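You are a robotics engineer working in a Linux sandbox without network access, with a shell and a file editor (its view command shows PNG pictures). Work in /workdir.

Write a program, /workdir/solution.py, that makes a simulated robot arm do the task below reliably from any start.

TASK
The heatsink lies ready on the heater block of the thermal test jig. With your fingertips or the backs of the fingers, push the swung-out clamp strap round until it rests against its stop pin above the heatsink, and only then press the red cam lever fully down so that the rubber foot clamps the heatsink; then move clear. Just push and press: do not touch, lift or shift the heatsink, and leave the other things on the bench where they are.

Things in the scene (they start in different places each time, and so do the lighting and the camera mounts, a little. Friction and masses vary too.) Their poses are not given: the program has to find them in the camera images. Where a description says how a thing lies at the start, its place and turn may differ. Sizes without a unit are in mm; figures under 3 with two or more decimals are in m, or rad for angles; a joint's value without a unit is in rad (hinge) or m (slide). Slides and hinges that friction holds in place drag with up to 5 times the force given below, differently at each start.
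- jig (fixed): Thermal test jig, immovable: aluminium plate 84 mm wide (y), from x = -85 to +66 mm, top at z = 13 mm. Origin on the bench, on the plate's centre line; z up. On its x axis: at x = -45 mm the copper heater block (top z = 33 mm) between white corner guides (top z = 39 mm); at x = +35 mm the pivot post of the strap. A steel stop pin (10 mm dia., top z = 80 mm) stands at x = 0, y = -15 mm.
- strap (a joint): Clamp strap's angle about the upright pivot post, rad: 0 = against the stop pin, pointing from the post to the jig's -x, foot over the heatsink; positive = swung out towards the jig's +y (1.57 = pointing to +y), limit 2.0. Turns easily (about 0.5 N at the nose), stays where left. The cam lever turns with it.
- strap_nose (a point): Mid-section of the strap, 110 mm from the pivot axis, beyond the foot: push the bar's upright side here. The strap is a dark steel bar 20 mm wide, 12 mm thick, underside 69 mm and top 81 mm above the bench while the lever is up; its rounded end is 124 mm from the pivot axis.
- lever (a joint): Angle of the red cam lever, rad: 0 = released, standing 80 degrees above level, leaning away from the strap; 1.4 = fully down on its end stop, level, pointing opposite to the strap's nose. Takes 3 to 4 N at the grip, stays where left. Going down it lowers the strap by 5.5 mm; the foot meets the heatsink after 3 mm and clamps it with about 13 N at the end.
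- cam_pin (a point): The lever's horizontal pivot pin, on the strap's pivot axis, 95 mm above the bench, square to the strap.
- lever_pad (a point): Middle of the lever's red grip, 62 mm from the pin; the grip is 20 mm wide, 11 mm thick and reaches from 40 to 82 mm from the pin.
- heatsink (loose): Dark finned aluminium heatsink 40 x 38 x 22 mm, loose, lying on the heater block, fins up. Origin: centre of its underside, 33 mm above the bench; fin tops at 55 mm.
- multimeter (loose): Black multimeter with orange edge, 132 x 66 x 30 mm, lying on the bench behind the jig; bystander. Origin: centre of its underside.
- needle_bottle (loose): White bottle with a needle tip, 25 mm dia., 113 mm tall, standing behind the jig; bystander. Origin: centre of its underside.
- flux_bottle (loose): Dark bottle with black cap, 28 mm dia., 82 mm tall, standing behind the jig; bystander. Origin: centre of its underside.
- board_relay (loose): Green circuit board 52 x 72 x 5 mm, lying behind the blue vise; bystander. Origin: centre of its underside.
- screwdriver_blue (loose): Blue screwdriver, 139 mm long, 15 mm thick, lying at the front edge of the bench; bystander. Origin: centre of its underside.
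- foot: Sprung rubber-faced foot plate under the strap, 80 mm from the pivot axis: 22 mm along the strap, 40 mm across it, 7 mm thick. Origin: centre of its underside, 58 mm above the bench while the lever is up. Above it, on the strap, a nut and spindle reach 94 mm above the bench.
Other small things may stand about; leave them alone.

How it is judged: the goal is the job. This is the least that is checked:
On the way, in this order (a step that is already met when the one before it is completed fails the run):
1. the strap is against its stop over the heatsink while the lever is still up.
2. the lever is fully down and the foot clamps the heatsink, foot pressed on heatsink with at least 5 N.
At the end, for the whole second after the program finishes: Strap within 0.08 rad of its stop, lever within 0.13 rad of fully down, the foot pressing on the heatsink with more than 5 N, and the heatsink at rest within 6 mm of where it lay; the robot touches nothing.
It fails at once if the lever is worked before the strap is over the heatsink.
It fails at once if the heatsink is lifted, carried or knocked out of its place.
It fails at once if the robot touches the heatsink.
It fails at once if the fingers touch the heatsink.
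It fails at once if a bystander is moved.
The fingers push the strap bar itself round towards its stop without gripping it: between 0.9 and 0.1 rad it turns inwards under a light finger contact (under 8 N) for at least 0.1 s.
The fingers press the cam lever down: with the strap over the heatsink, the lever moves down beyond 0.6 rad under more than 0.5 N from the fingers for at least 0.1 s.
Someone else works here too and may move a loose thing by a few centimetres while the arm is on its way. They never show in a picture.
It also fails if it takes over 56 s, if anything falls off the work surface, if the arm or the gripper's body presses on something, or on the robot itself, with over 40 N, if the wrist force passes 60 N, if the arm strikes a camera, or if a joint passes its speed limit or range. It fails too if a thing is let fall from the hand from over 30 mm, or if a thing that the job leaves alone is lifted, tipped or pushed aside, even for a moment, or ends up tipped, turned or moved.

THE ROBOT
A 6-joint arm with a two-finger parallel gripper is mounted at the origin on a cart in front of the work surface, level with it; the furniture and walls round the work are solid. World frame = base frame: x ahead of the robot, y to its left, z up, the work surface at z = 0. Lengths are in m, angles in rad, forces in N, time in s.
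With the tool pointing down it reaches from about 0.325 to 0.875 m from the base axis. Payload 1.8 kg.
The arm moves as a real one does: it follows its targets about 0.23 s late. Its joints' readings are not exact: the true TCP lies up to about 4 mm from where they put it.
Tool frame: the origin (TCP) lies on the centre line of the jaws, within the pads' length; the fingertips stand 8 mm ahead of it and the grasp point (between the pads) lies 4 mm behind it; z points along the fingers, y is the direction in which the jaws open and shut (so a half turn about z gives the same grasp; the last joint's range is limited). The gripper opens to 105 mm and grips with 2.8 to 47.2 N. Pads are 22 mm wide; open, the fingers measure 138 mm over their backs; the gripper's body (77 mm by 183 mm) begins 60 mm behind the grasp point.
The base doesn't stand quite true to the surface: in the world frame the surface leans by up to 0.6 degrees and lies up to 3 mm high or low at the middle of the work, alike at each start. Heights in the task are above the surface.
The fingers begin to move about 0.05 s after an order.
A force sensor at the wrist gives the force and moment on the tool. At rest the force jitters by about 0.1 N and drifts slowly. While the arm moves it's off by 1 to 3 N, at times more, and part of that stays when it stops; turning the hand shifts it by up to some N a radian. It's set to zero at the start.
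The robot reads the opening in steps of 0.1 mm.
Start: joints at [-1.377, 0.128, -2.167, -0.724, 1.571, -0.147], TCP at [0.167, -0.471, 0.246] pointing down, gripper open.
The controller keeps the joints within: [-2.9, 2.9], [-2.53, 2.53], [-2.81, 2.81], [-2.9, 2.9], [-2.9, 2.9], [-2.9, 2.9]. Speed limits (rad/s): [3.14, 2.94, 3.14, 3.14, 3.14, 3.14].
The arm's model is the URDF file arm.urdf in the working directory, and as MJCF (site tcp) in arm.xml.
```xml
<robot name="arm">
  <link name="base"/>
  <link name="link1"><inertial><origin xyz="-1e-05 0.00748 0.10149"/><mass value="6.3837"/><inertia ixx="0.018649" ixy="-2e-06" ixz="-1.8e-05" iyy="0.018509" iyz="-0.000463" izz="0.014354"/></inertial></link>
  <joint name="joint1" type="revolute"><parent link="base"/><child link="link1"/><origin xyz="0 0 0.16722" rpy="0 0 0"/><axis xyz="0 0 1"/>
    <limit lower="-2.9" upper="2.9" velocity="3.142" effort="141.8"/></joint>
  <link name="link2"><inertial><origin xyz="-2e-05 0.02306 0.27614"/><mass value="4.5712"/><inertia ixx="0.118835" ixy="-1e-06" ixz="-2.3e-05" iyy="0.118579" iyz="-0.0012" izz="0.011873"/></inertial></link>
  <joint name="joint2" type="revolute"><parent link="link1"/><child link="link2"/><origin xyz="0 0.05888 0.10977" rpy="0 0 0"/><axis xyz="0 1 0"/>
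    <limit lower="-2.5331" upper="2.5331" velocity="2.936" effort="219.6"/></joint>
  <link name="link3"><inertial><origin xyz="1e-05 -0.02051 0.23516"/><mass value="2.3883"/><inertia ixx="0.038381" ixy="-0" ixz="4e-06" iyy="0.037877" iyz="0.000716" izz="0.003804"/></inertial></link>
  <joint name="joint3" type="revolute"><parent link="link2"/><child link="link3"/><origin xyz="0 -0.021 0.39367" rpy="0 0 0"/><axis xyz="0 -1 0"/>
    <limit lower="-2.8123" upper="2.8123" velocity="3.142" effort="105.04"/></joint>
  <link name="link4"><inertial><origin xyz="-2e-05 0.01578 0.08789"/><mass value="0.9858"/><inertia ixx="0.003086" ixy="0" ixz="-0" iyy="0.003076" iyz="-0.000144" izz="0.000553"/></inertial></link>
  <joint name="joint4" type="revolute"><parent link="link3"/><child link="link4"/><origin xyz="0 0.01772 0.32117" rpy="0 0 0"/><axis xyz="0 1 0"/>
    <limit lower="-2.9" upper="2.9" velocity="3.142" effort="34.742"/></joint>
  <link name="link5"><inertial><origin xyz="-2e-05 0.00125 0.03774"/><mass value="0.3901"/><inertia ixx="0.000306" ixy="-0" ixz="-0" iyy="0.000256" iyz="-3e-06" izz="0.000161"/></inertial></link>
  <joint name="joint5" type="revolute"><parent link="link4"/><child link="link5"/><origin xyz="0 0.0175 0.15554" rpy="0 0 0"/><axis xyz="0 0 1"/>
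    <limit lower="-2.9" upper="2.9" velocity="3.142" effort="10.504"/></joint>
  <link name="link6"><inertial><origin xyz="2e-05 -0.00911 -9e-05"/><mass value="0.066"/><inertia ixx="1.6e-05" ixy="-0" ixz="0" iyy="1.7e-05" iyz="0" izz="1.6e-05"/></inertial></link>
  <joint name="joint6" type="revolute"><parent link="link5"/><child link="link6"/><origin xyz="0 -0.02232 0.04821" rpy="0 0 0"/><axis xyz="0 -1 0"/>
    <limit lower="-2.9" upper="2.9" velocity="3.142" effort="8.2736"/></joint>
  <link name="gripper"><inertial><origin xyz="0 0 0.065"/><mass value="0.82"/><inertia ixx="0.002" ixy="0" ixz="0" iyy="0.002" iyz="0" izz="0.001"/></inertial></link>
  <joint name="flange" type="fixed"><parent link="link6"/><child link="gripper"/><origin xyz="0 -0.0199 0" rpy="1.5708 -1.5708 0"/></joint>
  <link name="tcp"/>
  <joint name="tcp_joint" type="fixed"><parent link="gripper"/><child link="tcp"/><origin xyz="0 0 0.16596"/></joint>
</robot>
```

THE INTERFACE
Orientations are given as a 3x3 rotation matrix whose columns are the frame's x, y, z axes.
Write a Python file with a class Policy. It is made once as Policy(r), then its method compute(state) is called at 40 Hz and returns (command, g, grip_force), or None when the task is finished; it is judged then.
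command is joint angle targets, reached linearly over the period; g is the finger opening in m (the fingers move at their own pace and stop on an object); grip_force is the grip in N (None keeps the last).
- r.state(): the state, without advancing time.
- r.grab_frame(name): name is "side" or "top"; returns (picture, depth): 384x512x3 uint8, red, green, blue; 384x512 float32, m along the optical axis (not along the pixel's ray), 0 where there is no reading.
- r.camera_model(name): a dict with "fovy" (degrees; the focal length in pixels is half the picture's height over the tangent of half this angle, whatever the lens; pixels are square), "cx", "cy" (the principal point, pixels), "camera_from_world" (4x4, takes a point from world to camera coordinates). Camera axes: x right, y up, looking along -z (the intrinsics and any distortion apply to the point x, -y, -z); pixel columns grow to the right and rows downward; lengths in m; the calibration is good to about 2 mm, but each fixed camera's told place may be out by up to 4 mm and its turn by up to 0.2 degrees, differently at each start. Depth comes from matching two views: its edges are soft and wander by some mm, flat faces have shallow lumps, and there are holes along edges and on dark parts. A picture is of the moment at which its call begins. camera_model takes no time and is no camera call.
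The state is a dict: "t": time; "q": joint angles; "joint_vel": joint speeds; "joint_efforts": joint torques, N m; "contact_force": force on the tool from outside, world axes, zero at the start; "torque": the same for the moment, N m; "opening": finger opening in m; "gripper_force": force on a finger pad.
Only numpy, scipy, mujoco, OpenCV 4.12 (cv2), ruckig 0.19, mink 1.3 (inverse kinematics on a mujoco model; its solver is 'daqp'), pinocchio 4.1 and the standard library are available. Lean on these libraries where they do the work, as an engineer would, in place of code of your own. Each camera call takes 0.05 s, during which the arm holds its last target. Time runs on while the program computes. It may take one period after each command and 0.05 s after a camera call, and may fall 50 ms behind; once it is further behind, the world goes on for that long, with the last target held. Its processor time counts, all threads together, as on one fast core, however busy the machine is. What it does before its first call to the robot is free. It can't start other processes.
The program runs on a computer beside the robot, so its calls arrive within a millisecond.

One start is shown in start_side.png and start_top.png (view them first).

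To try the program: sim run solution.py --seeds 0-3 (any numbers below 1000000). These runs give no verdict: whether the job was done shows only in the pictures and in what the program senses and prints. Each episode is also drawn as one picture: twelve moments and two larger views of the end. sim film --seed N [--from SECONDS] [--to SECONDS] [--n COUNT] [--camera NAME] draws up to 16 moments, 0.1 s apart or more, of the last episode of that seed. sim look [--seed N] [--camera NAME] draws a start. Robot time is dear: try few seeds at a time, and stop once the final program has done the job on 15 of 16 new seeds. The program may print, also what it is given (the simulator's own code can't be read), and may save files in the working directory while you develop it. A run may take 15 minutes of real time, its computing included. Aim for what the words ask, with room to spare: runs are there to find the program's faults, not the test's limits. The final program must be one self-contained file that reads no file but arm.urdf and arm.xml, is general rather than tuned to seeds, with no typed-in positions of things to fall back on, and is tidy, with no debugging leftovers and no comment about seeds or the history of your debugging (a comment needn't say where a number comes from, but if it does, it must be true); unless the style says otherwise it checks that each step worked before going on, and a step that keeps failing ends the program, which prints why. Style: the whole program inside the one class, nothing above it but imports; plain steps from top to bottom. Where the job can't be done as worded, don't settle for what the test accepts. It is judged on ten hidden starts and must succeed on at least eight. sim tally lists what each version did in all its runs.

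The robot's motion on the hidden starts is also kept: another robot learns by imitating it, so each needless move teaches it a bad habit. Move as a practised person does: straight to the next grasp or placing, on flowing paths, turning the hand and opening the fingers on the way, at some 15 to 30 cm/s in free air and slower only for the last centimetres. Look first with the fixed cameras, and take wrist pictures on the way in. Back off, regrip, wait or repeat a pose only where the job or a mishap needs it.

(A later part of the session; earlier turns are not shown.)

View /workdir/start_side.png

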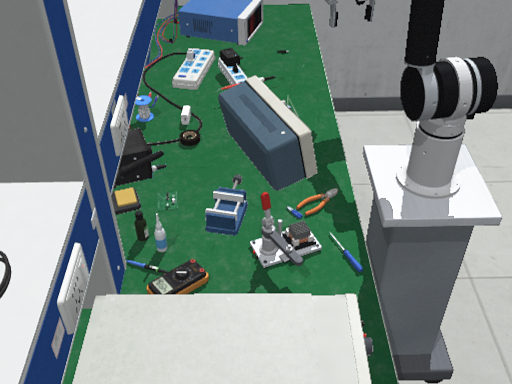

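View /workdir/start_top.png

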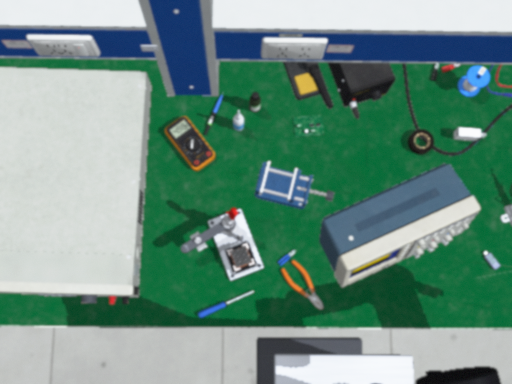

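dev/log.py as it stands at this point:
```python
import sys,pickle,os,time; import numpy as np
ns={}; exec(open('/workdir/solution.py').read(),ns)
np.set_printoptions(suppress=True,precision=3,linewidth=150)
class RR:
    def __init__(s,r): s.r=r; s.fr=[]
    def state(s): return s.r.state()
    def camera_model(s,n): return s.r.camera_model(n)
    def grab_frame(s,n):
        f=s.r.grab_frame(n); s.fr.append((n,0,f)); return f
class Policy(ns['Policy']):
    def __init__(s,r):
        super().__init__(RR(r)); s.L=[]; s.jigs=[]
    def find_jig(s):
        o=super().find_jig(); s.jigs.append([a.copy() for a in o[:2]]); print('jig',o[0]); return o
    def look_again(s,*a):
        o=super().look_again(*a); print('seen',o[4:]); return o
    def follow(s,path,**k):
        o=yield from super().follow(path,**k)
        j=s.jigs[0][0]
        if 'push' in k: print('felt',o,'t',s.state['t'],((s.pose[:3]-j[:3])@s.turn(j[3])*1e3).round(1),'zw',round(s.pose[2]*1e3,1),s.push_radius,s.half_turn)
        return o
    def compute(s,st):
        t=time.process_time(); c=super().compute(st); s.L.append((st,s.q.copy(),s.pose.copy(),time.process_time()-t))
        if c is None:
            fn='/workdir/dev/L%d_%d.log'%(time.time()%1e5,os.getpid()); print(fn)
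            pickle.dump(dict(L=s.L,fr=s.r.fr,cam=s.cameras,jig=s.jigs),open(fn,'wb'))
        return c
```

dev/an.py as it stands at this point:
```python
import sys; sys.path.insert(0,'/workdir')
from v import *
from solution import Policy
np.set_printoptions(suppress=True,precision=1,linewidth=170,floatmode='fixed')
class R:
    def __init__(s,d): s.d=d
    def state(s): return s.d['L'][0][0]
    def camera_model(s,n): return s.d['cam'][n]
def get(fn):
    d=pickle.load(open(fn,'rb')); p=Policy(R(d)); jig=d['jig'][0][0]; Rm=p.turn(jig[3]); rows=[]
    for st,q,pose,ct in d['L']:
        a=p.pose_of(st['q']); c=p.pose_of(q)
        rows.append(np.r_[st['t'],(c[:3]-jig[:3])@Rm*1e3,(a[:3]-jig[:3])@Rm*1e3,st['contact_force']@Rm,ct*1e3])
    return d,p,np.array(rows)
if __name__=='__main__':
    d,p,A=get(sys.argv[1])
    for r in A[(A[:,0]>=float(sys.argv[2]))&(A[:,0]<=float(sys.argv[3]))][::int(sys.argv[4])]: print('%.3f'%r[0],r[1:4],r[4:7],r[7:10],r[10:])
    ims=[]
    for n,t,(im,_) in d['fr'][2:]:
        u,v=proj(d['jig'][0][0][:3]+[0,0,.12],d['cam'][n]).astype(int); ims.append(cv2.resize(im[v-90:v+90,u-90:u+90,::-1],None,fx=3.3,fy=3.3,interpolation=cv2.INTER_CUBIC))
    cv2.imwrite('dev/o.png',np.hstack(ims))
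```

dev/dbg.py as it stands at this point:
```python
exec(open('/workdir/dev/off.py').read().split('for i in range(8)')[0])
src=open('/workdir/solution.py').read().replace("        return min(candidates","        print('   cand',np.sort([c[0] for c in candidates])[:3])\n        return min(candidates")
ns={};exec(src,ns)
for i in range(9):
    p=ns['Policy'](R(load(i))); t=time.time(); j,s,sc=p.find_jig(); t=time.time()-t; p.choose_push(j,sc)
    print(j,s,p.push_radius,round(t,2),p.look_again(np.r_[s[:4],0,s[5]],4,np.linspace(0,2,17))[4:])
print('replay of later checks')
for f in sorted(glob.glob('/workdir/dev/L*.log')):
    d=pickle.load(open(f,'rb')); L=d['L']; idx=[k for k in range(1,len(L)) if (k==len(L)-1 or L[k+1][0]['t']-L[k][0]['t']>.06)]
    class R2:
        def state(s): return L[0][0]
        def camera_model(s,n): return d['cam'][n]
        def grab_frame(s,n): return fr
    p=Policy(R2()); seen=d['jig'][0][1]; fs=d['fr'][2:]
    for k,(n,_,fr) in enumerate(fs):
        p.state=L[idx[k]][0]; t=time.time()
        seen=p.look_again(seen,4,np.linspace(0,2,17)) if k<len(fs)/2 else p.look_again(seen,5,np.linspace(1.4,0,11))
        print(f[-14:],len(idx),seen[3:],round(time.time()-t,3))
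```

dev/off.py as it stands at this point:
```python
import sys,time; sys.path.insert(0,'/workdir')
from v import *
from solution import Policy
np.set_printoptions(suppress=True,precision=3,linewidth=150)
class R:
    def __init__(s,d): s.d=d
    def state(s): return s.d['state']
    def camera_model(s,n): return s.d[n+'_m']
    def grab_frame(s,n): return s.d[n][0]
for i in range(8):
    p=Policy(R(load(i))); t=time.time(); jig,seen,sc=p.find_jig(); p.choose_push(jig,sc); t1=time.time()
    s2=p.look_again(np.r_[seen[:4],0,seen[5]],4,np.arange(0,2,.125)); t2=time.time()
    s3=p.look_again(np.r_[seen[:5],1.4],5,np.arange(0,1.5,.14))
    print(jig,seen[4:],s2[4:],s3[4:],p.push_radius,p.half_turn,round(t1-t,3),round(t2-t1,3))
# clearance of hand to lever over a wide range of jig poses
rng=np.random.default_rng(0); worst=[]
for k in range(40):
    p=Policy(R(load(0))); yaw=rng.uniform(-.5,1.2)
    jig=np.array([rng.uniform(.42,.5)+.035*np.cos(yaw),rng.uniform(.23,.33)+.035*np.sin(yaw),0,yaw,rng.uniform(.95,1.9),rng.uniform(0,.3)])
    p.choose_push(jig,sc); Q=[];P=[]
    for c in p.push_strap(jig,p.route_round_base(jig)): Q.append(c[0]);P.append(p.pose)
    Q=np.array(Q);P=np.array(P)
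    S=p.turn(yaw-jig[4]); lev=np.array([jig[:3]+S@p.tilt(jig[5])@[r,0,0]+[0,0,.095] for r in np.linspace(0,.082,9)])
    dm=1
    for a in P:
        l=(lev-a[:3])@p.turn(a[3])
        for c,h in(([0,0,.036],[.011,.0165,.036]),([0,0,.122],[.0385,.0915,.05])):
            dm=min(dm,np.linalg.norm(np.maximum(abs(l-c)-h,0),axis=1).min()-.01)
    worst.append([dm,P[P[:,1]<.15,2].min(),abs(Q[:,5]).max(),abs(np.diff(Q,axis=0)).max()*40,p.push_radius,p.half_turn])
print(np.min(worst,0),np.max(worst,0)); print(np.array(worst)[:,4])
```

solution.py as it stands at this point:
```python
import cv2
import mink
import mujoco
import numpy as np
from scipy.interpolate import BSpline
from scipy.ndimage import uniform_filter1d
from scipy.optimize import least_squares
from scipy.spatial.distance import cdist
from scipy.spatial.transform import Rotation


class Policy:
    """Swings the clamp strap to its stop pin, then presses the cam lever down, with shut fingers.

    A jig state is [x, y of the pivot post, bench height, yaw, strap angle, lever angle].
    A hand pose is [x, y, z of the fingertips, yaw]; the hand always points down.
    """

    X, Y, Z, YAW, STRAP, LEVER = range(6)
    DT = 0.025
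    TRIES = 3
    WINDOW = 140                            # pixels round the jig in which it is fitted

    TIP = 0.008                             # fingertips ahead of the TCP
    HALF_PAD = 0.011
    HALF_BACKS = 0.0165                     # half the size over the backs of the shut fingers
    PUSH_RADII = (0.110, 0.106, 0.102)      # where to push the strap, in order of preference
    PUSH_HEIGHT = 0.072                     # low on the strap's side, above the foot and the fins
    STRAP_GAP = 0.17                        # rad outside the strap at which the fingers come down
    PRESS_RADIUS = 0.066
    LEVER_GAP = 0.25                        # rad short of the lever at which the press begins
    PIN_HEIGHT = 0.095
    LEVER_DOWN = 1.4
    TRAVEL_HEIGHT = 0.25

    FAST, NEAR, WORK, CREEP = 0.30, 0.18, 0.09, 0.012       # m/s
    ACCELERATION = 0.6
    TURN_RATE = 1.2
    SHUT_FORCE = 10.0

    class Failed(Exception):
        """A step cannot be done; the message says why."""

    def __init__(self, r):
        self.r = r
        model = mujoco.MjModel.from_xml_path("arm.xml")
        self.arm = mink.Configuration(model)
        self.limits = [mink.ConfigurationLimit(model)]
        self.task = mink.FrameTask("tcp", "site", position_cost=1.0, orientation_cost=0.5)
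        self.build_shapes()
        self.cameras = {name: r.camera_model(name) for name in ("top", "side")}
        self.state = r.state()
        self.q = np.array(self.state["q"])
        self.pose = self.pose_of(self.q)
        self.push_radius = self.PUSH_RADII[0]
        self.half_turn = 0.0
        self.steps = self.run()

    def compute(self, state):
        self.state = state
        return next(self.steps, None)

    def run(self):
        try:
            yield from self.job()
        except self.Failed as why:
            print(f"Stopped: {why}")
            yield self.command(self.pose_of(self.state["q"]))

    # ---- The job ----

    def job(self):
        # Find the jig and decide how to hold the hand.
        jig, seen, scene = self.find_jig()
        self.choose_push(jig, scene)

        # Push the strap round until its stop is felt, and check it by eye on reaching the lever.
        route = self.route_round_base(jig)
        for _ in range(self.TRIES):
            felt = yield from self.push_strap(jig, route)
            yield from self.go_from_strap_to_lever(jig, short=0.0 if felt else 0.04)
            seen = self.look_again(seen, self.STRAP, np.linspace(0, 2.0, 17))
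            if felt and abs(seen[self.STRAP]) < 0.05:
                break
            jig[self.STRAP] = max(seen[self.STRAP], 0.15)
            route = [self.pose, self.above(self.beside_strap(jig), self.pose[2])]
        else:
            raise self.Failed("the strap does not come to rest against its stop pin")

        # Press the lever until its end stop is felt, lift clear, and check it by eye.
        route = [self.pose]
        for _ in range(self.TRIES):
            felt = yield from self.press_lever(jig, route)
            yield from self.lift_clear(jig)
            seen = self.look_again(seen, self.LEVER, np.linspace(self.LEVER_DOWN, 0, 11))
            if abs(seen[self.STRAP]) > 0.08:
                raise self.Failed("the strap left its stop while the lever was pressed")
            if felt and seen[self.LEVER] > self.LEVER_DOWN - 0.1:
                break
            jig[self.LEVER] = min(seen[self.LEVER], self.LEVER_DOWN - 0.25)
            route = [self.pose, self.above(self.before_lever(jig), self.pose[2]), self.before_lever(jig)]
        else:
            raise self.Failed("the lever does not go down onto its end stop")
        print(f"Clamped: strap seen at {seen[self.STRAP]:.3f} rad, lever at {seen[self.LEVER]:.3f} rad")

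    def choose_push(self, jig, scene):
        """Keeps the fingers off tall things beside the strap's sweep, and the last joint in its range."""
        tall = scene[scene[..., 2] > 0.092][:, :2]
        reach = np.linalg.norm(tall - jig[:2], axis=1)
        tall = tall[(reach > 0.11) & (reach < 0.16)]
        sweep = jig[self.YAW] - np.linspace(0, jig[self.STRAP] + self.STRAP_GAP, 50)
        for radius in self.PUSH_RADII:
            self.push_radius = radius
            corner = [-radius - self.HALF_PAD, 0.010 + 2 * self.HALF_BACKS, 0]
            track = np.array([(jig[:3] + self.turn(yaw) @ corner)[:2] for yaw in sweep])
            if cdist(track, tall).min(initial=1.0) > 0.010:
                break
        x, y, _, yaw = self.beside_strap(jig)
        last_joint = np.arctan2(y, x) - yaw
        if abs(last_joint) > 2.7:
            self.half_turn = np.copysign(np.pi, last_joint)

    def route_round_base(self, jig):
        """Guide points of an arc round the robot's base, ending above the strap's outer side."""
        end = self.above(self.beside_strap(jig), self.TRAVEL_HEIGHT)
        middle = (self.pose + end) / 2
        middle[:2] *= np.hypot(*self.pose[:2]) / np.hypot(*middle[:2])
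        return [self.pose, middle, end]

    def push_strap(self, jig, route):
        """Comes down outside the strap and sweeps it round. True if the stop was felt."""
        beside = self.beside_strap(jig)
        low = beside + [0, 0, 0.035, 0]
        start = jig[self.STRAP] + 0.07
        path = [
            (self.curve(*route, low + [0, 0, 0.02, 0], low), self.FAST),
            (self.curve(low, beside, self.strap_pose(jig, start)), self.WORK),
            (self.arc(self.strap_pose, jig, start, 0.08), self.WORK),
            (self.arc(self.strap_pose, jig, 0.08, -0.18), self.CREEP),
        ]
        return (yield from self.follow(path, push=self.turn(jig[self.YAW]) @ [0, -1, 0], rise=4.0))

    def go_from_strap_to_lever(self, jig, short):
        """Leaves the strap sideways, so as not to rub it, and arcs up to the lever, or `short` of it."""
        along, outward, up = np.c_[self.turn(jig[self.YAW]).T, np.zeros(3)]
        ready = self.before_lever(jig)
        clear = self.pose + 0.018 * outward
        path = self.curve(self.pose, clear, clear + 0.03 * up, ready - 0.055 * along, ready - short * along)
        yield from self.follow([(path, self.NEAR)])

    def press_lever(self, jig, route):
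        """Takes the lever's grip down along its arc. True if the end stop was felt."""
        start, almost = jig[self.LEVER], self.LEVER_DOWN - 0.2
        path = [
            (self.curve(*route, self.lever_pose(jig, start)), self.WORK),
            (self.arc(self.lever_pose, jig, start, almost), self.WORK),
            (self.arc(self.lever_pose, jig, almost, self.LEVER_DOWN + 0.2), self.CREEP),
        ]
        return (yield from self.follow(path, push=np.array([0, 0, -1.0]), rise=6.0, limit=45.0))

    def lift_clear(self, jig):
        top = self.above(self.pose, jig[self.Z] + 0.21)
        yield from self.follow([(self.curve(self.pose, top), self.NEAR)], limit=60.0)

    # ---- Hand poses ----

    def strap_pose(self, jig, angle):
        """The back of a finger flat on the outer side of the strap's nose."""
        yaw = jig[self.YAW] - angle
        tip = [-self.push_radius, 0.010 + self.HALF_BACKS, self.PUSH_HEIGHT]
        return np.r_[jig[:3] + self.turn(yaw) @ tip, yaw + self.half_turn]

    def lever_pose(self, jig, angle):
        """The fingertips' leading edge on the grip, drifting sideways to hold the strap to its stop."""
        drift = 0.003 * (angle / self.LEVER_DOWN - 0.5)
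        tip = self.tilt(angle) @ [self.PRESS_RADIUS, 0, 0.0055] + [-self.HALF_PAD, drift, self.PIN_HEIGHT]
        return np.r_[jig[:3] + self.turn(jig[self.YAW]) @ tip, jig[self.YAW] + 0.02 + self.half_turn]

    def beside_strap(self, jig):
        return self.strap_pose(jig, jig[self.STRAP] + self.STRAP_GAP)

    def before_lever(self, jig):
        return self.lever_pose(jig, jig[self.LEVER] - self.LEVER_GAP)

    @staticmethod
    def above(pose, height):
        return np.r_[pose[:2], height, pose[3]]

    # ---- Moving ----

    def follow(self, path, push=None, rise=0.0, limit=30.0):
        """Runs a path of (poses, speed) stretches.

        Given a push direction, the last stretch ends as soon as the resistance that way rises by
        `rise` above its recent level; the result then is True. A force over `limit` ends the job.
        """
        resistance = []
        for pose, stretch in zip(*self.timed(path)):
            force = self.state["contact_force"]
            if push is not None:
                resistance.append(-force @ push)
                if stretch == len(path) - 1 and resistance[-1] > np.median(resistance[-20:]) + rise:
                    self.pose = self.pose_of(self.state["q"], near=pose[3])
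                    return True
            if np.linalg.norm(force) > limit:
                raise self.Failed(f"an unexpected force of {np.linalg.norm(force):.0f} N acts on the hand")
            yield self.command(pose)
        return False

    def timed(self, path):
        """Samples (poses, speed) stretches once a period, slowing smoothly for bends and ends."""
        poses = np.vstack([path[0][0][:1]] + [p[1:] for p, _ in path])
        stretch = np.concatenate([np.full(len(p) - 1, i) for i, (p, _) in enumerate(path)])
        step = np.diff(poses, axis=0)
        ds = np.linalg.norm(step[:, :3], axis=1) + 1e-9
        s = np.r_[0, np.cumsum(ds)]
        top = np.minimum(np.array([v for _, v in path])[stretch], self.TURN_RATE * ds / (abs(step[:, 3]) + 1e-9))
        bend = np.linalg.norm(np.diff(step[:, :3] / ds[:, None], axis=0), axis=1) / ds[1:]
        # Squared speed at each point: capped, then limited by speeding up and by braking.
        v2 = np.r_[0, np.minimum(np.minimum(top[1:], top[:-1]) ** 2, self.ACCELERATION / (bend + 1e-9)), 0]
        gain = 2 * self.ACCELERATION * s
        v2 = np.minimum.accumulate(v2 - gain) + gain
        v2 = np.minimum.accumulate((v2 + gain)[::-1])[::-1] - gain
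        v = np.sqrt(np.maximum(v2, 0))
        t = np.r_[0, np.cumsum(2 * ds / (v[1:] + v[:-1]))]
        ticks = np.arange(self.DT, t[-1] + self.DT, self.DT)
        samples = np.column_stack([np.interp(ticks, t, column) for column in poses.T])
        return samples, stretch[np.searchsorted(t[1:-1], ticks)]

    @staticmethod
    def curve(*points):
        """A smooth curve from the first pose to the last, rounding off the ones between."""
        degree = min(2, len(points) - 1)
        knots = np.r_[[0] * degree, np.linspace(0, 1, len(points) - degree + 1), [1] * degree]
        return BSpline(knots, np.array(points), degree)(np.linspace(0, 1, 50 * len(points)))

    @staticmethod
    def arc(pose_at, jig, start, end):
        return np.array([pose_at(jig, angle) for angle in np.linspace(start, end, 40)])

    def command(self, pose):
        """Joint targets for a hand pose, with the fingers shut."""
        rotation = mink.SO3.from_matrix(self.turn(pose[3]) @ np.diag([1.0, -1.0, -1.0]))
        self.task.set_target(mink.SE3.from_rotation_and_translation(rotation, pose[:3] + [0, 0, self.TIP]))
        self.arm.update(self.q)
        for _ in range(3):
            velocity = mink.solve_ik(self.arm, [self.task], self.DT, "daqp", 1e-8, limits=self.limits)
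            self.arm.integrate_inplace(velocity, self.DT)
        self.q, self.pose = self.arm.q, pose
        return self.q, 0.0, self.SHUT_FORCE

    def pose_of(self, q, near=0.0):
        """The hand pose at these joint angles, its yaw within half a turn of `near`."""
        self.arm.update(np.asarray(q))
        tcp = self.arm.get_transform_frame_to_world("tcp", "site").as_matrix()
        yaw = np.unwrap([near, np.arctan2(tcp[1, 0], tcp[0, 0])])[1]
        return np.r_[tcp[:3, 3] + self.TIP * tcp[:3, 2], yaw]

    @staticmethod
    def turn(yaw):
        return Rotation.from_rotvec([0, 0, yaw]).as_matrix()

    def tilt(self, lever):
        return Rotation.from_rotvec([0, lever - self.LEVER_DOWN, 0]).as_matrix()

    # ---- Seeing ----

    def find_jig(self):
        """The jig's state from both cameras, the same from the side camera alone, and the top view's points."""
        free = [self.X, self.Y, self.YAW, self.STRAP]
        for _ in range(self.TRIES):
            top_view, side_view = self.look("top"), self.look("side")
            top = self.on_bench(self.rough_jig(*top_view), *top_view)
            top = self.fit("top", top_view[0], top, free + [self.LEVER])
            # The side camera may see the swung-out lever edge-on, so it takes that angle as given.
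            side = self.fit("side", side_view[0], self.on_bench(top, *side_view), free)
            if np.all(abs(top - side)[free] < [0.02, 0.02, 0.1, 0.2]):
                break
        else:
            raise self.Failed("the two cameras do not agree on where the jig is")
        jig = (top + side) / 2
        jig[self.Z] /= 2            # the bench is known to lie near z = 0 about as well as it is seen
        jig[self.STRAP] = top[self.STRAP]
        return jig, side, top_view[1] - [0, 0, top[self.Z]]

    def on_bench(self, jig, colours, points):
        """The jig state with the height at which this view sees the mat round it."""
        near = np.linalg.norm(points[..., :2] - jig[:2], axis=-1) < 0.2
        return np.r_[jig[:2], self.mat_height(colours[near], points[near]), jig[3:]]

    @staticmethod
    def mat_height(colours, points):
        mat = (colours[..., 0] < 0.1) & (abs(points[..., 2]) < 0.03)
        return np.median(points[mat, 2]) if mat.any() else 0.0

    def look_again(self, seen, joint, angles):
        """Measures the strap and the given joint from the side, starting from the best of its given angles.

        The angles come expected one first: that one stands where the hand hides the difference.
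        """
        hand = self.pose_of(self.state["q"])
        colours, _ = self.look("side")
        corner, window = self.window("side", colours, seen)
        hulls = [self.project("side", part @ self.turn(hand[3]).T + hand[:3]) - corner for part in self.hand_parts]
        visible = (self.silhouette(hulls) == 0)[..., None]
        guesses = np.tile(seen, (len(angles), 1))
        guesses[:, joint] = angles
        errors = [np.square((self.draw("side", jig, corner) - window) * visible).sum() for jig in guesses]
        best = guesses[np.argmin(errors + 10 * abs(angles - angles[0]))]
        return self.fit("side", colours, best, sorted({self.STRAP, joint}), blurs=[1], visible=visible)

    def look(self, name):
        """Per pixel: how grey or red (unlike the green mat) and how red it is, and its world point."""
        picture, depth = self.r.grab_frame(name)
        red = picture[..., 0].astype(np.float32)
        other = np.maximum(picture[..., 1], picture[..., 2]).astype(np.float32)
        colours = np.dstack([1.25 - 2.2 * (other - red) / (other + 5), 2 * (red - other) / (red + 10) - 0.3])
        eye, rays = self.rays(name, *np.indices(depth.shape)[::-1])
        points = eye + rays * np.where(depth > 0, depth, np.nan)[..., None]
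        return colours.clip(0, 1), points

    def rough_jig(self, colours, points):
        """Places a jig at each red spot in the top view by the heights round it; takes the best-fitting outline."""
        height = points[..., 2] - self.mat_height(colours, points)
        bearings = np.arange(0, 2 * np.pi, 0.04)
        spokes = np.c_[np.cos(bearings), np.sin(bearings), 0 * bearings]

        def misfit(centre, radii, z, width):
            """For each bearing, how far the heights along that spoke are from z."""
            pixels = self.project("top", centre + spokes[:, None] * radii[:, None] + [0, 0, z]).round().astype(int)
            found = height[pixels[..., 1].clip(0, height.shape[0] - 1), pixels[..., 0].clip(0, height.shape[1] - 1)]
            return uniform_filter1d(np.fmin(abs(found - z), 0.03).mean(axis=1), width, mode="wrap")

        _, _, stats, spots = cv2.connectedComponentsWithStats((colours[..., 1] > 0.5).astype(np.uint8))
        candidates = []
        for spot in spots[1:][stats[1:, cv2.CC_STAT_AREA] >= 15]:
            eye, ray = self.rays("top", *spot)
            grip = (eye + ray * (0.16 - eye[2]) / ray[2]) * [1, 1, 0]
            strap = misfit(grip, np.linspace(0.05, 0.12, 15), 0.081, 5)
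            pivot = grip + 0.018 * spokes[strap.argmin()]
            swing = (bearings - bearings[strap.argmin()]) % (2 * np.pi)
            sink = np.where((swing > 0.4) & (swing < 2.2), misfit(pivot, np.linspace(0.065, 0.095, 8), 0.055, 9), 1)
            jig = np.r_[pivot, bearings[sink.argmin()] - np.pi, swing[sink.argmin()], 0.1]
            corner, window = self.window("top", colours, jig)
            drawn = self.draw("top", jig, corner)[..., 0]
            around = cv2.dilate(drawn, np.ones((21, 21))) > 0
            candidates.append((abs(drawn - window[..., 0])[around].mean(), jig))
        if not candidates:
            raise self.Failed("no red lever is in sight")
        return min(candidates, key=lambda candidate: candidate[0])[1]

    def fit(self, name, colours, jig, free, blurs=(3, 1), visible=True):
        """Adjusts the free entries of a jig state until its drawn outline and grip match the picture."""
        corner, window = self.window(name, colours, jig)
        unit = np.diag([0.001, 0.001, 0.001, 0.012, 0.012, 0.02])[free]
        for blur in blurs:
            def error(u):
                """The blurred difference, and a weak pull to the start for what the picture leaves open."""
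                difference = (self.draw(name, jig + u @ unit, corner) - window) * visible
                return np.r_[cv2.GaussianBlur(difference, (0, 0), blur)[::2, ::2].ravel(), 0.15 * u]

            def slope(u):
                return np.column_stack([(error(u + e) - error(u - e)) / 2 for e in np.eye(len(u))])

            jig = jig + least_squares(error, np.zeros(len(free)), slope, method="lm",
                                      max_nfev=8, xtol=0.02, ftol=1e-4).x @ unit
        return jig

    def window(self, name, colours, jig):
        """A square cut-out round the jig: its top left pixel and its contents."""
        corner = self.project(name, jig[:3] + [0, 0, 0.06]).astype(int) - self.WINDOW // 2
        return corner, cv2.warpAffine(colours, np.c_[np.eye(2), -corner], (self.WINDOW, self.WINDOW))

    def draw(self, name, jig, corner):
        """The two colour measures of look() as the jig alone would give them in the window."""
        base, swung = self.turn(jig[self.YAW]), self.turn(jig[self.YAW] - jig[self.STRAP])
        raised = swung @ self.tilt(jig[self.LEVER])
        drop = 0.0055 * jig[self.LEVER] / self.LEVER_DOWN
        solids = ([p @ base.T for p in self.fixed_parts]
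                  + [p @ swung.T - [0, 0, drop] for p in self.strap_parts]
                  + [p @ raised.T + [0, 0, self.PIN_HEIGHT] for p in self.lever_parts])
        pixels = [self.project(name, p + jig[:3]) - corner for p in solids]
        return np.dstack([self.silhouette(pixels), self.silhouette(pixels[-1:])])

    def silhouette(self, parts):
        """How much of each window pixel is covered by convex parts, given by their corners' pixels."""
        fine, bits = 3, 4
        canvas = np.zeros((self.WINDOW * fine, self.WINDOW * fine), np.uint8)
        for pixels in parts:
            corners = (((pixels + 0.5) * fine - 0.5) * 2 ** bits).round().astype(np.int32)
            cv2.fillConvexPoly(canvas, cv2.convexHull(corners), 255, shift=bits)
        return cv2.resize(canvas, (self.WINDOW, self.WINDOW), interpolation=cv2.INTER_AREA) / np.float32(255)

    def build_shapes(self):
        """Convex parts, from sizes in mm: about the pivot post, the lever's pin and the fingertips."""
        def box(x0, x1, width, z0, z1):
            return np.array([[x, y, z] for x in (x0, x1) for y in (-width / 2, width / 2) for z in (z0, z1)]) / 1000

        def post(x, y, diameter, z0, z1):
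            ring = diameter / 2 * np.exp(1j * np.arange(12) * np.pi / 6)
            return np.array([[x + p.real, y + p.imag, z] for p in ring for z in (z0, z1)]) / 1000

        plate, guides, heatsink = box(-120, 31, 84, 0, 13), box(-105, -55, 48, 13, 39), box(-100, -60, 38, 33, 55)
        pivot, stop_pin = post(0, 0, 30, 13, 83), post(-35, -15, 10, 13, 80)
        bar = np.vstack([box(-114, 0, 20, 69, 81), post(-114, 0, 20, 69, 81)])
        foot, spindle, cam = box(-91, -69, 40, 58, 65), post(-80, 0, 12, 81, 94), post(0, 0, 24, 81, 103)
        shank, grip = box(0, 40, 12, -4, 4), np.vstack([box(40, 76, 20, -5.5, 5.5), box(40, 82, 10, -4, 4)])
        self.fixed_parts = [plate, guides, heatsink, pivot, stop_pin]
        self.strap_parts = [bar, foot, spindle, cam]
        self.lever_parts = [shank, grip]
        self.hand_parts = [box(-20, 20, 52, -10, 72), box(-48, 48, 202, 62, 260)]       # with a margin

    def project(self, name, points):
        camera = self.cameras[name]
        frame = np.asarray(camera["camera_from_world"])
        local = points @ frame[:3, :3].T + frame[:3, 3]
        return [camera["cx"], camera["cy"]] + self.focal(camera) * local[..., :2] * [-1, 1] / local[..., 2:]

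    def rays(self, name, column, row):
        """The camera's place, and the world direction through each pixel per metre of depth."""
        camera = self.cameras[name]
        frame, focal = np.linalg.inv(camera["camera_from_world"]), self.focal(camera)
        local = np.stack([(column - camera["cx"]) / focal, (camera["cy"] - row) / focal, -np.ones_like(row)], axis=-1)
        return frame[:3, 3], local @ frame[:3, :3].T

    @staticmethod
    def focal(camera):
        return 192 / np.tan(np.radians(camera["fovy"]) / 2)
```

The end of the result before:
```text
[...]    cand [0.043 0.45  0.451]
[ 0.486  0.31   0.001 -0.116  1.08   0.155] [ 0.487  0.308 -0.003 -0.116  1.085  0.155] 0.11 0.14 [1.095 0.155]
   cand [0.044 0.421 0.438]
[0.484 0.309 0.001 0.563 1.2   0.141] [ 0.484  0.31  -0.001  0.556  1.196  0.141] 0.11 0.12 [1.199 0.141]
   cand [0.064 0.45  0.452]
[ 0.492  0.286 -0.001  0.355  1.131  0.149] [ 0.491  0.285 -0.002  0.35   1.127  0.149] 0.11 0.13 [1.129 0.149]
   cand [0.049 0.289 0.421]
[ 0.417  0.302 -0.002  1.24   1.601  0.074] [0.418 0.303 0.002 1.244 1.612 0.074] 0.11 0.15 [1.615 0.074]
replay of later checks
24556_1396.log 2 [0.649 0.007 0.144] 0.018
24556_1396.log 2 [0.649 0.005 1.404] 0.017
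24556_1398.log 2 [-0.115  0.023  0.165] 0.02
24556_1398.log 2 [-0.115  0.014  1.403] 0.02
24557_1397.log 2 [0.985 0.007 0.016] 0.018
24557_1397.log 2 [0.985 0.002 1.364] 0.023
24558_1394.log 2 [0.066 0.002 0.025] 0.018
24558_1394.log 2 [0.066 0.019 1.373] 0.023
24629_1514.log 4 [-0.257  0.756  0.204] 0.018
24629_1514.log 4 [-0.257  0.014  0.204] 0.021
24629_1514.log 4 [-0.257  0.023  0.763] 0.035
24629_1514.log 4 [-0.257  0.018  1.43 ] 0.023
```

```bash
cd /workdir; rm dev/L*.log; for s in 106 209 224; do sim run dev/log.py --seeds $s-$s; done; cat > dev/m.py <<'E'
from an import *
rows=[]
for f in sorted(glob.glob('dev/L*.log')):
    d,p,A=get(f); ims=[]
    k=(A[:,0]>4)&(A[:,6]<100)&(A[:,4]<-60)&(A[:,5]<45); print(f,'min z near sink',A[k,6].min(),'max F before strap stop',np.linalg.norm(A[(A[:,0]<6.5),7:10],axis=1).max())
    for n,t,(im,_) in d['fr'][1:4]:
        u,v=proj(d['jig'][0][0][:3]+[-.02,0,.08],d['cam'][n]).astype(int); ims.append(cv2.resize(im[v-55:v+55,u-55:u+55,::-1],None,fx=3.6,fy=3.6,interpolation=cv2.INTER_CUBIC))
    rows.append(np.hstack(ims))
cv2.imwrite('dev/o.png',np.vstack(rows))
E
python dev/m.py
```

View /workdir/dev/o.png

```text
seed 106: ran (13.51 s, 0.11 s of it while the program computed)
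  peaks (forces smoothed over 0.04 s; joint_speed as a share of its limit): {'wrist_N': 21.35, 'joint_speed': 0.33}
  printed:
    jig [ 0.418  0.302 -0.002  1.232  1.587  0.062]
    felt True t 7.9083 [-110.1   24.6   73. ] zw 70.8 0.11 0.0
    seen [0.016 0.062]
    felt True t 11.2833 [ 54.3   1.  106.9] zw 104.7 0.11 0.0
    seen [0.011 1.37 ]
    Clamped: strap seen at 0.011 rad, lever at 1.370 rad
    /workdir/dev/L24842_2079.log
seed 106 drawn, picture: /workdir/pics/film_24_106.png
1 run
seed 209: ran (19.5 s, 0.12 s of it while the program computed)
  peaks (forces smoothed over 0.04 s; joint_speed as a share of its limit): {'wrist_N': 13.34, 'joint_speed': 0.31}
  printed:
    jig [ 0.427  0.32   0.001 -0.499  1.462  0.011]
    felt True t 7.975 [-111.9   23.7   72.2] zw 73.7 0.11 3.141592653589793
    seen [-0.068  0.011]
    felt True t 12.375 [-111.2   23.8   72.2] zw 73.6 0.11 3.141592653589793
    seen [-0.069  0.011]
    felt True t 16.8 [-111.2   23.7   72.3] zw 73.7 0.11 3.141592653589793
    seen [-0.069  0.011]
    Stopped: the strap does not come to rest against its stop pin
    /workdir/dev/L24862_2098.log
seed 209 drawn, picture: /workdir/pics/film_25_209.png
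1 run
seed 224: ran (13.76 s, 0.11 s of it while the program computed)
  peaks (forces smoothed over 0.04 s; joint_speed as a share of its limit): {'wrist_N': 22.61, 'joint_speed': 0.3}
  printed:
    jig [ 0.515  0.301 -0.001 -0.224  1.582  0.075]
    felt True t 8.0083 [-110.3   25.    72.1] zw 71.5 0.11 0.0
    seen [0.004 0.075]
    felt True t 11.5083 [ 54.7   1.6 105.4] zw 104.9 0.11 0.0
    seen [0.005 1.385]
    Clamped: strap seen at 0.005 rad, lever at 1.385 rad
    /workdir/dev/L24877_2117.log
seed 224 drawn, picture: /workdir/pics/film_26_224.png
1 run
dev/L24842_2079.log min z near sink 72.70667955848583 max F before strap stop 4.405949854270011
dev/L24862_2098.log min z near sink 67.32636568163456 max F before strap stop 3.2099542584218526
dev/L24877_2117.log min z near sink 67.2816266503853 max F before strap stop 3.0239116152898915
```

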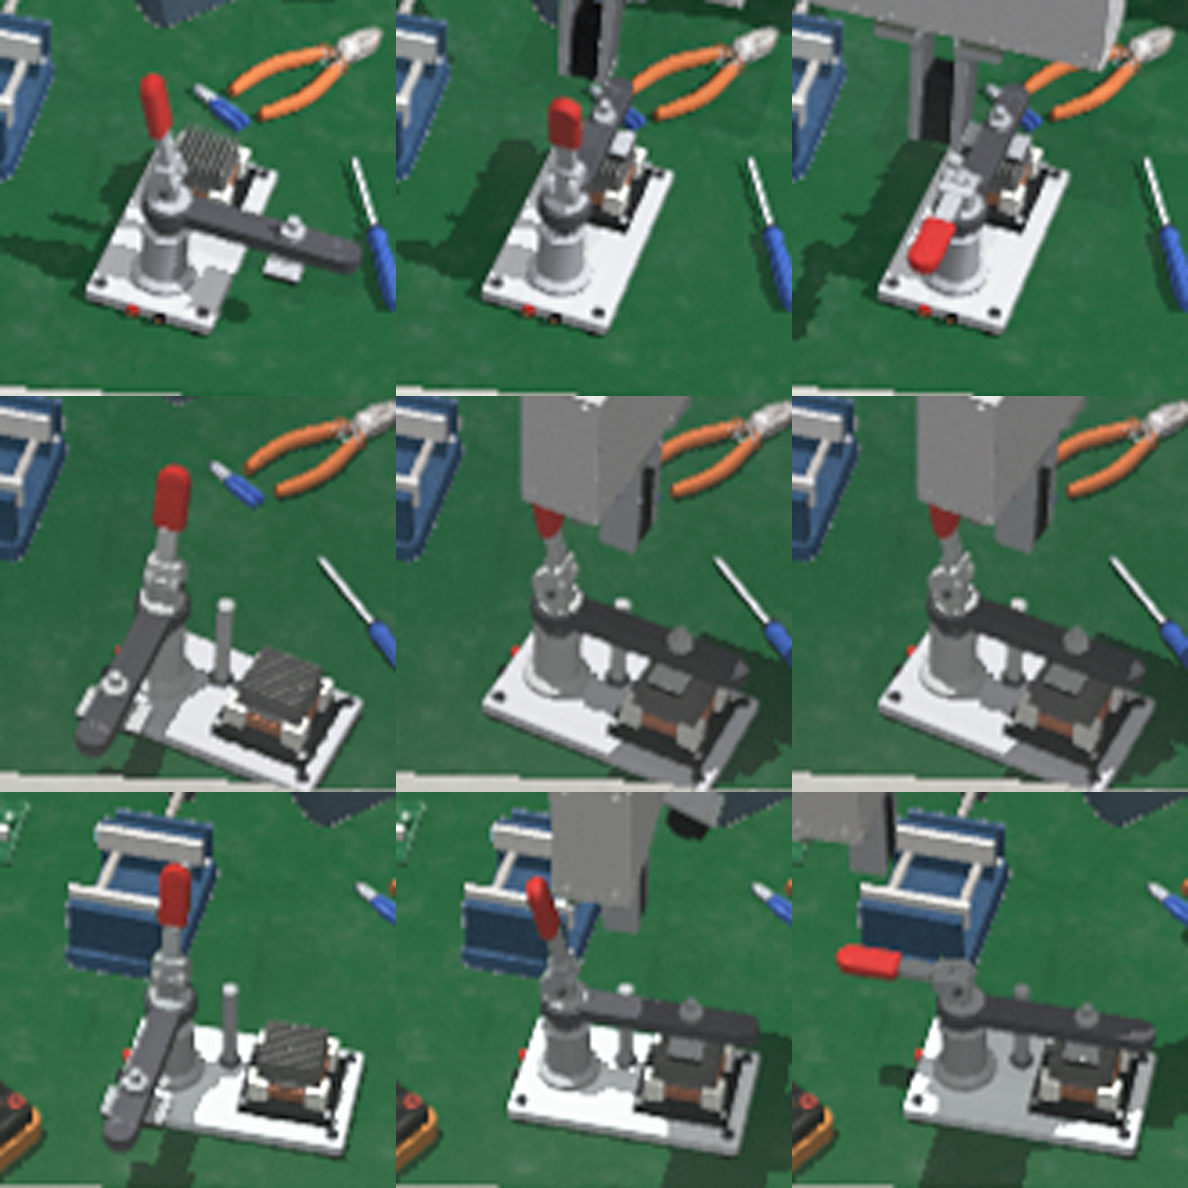

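```bash
cd /workdir; cat > dev/d2.py <<'E'
exec(open('/workdir/dev/off.py').read().split('for i in range(8)')[0])
d=pickle.load(open('/workdir/dev/L24862_2098.log','rb')); L=d['L']; idx=[k for k in range(1,len(L)) if (k==len(L)-1 or L[k+1][0]['t']-L[k][0]['t']>.06)]
it=iter(d['fr'])
class R2:
    def state(s): return L[0][0]
    def camera_model(s,n): return d['cam'][n]
    def grab_frame(s,n): return next(it)[2]
o=[]
class P(Policy):
    def fit(s,name,colours,jig,free,**k):
        j=super().fit(name,colours,jig,free,**k); print(name,j)
        c,w=s.window(name,colours,j)[:2]; dr=s.draw(name,j,c)
        o.append(cv2.resize((np.dstack([w[...,0],dr[...,0],dr[...,0]])*255).astype(np.uint8),None,fx=4,fy=4)); return j
p=P(R2()); j,seen,_=p.find_jig(); p.state=L[idx[0]][0]; p.look_again(seen,4,np.linspace(0,2,17))
cv2.imwrite('dev/o.png',np.hstack(o))
E
python dev/d2.py
```

View /workdir/dev/o.png

```text
top [ 0.424  0.317  0.004 -0.469  1.462  0.011]
side [ 0.43   0.323  0.002 -0.53   1.421  0.011]
side [ 0.43   0.323  0.002 -0.53  -0.068  0.011]
```

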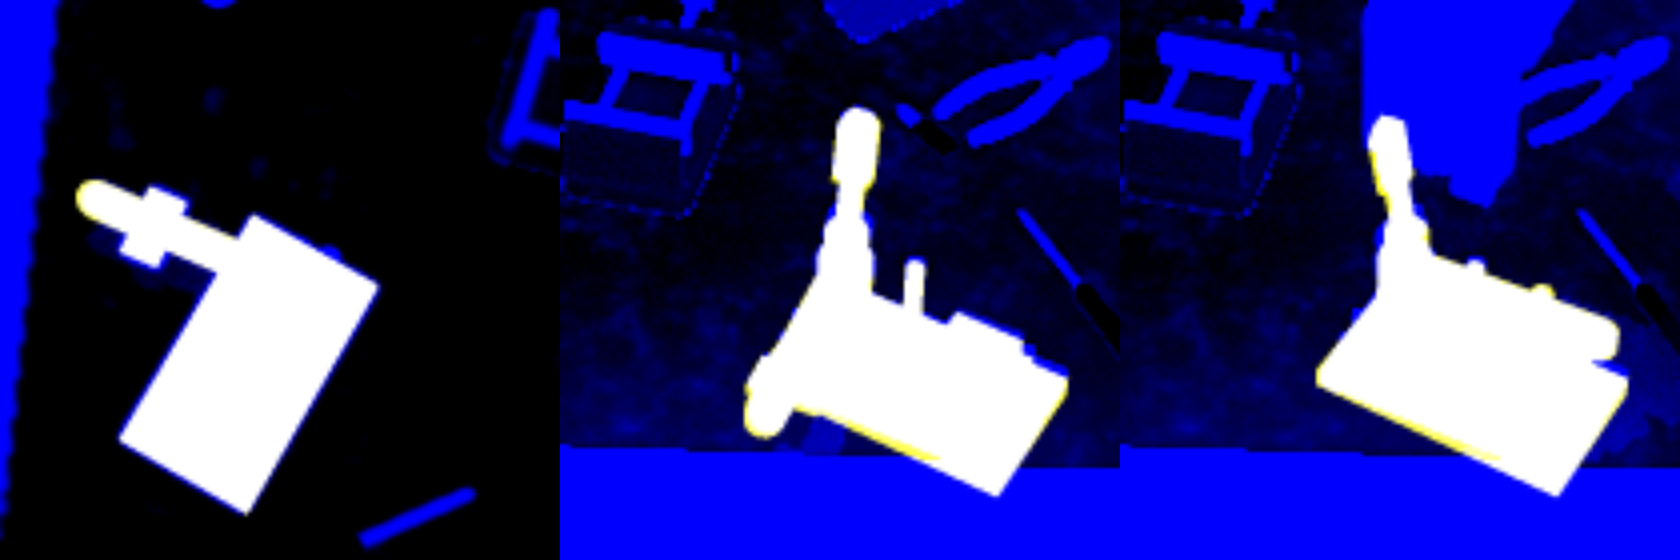

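```bash
cd /workdir; python - <<'E'
s=open('solution.py').read()
def R(a,b):
    global s
    assert s.count(a)==1,a
    s=s.replace(a,b)
a=s.index('    def look(self'); b=s.index('    def rough_jig(')
s=s[:a]+'''    def look(self, name):
        """Two images of a view: colour measures and world points.

        The measures, 0 to 1: unlike the green mat; red; free of tall, bulky things that may hide the jig.
        """
        picture, depth = self.r.grab_frame(name)
        eye, rays = self.rays(name, *np.indices(depth.shape)[::-1])
        points = eye + rays * np.where(depth > 0, depth, np.nan)[..., None]
        tall = (~(points[..., 2] < 0.075)).astype(np.uint8)
        bulky = cv2.dilate(cv2.erode(tall, np.ones((31, 31))), np.ones((41, 41)))
        red = picture[..., 0].astype(np.float32)
        other = np.maximum(picture[..., 1], picture[..., 2]).astype(np.float32)
        colours = np.dstack([1.25 - 2.2 * (other - red) / (other + 5), 2 * (red - other) / (red + 10) - 0.3, 1 - bulky])
        return colours.clip(0, 1), points

'''+s[b:]
R('''        """A square cut-out round the jig: its top left pixel and its contents."""''','''        """A square cut-out round the jig: its top left pixel, its two colour measures, and its free pixels."""''')
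R('''        return corner, cv2.warpAffine(colours, np.c_[np.eye(2), -corner], (self.WINDOW, self.WINDOW))''','''        cut = cv2.warpAffine(colours, np.c_[np.eye(2), -corner], (self.WINDOW, self.WINDOW))
        return corner, cut[..., :2], cut[..., 2:]''')
R('''corner, window = self.window("top", colours, jig)''','''corner, window, _ = self.window("top", colours, jig)''')
R('''corner, window = self.window("side", colours, seen)''','''corner, window, visible = self.window("side", colours, seen)''')
R('''visible = (self.silhouette(hulls) == 0)[..., None]''','''visible = visible * (self.silhouette(hulls) == 0)[..., None]''')
R('''        return self.fit("side", colours, best, sorted({self.STRAP, joint}), blurs=[1], visible=visible)''','''        return self.fit("side", (corner, window, visible), best, sorted({self.STRAP, joint}), blurs=[1])''')
R('''def fit(self, name, colours, jig, free, blurs=(3, 1), visible=True):''','''def fit(self, name, cut_out, jig, free, blurs=(3, 1)):''')
R('''        corner, window = self.window(name, colours, jig)
        unit''','''        corner, window, visible = cut_out
        unit''')
R('''self.fit("top", top_view[0], top, free''','''self.fit("top", self.window("top", top_view[0], top), top, free''')
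R('''            side = self.fit("side", side_view[0], self.on_bench(top, *side_view), free)''','''            side = self.fit("side", self.window("side", side_view[0], top), self.on_bench(top, *side_view), free)''')
R('''        jig = (top + side) / 2
''','''        jig = np.r_[(top[:3] + side[:3]) / 2, top[3:]]
''')
R("        jig[self.STRAP] = top[self.STRAP]\n","")
R("felt and abs(seen[self.STRAP]) < 0.05","felt and seen[self.STRAP] < 0.05")
R("if abs(seen[self.STRAP]) > 0.08","if seen[self.STRAP] > 0.08")
open('solution.py','w').write(s)
t=open('dev/d2.py').read().replace("c,w=s.window(name,colours,j)[:2]","c,w,vis=colours").replace("[w[...,0],dr[...,0],dr[...,0]]","[w[...,0],dr[...,0],1-vis[...,0]]")
open('dev/d2.py','w').write(t)
E
python dev/d2.py; python dev/dbg.py; awk 'length>120' solution.py
```

View /workdir/dev/o.png

```text
top [ 0.425  0.317  0.004 -0.469  1.461  0.01 ]
side [ 0.43   0.321  0.002 -0.476  1.477  0.01 ]
side [ 0.43   0.321  0.002 -0.476 -0.008  0.01 ]
   cand [0.058 0.434 0.436]
[ 0.501  0.313 -0.001 -0.263  1.26   0.202] [ 0.498  0.315 -0.004 -0.258  1.256  0.202] 0.11 0.15 [1.257 0.202]
   cand [0.045 0.421 0.434]
[0.488 0.316 0.002 0.368 1.252 0.133] [0.489 0.315 0.006 0.363 1.256 0.133] 0.11 0.19 [1.255 0.133]
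   cand [0.046 0.41  0.414]
[0.486 0.334 0.002 0.658 1.089 0.152] [0.486 0.334 0.002 0.646 1.086 0.152] 0.11 0.14 [1.091 0.152]
   cand [0.07  0.265 0.43 ]
[ 0.467  0.249 -0.002  0.067  1.644  0.034] [ 0.468  0.25  -0.007  0.068  1.64   0.034] 0.11 0.15 [1.638 0.034]
   cand [0.049 0.381 0.4  ]
[ 0.508  0.335 -0.002  0.982  1.586  0.05 ] [ 0.51   0.333 -0.005  0.987  1.598  0.05 ] 0.11 0.17 [1.598 0.05 ]
   cand [0.043 0.45  0.451]
[ 0.486  0.31   0.001 -0.116  1.08   0.155] [ 0.487  0.308 -0.003 -0.116  1.089  0.155] 0.11 0.15 [1.092 0.155]
   cand [0.044 0.421 0.438]
[0.484 0.309 0.001 0.571 1.2   0.141] [ 0.484  0.31  -0.001  0.554  1.192  0.141] 0.11 0.16 [1.189 0.141]
   cand [0.064 0.45  0.452]
[ 0.492  0.286 -0.001  0.36   1.131  0.149] [ 0.491  0.284 -0.002  0.35   1.126  0.149] 0.11 0.16 [1.129 0.149]
   cand [0.049 0.289 0.421]
[ 0.417  0.302 -0.002  1.235  1.601  0.074] [0.418 0.303 0.002 1.244 1.612 0.074] 0.11 0.19 [1.616 0.074]
replay of later checks
24842_2079.log 2 [1.241 0.016 0.062] 0.024
24842_2079.log 2 [1.241 0.011 1.37 ] 0.027
24862_2098.log 4 [-0.53  -0.068  0.011] 0.027
24862_2098.log 4 [-0.53  -0.069  0.011] 0.027
24862_2098.log 4 [-0.53  -0.079  0.281] 0.022
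24877_2117.log 2 [-0.228  0.004  0.075] 0.022
24877_2117.log 2 [-0.228  0.005  1.385] 0.023
```

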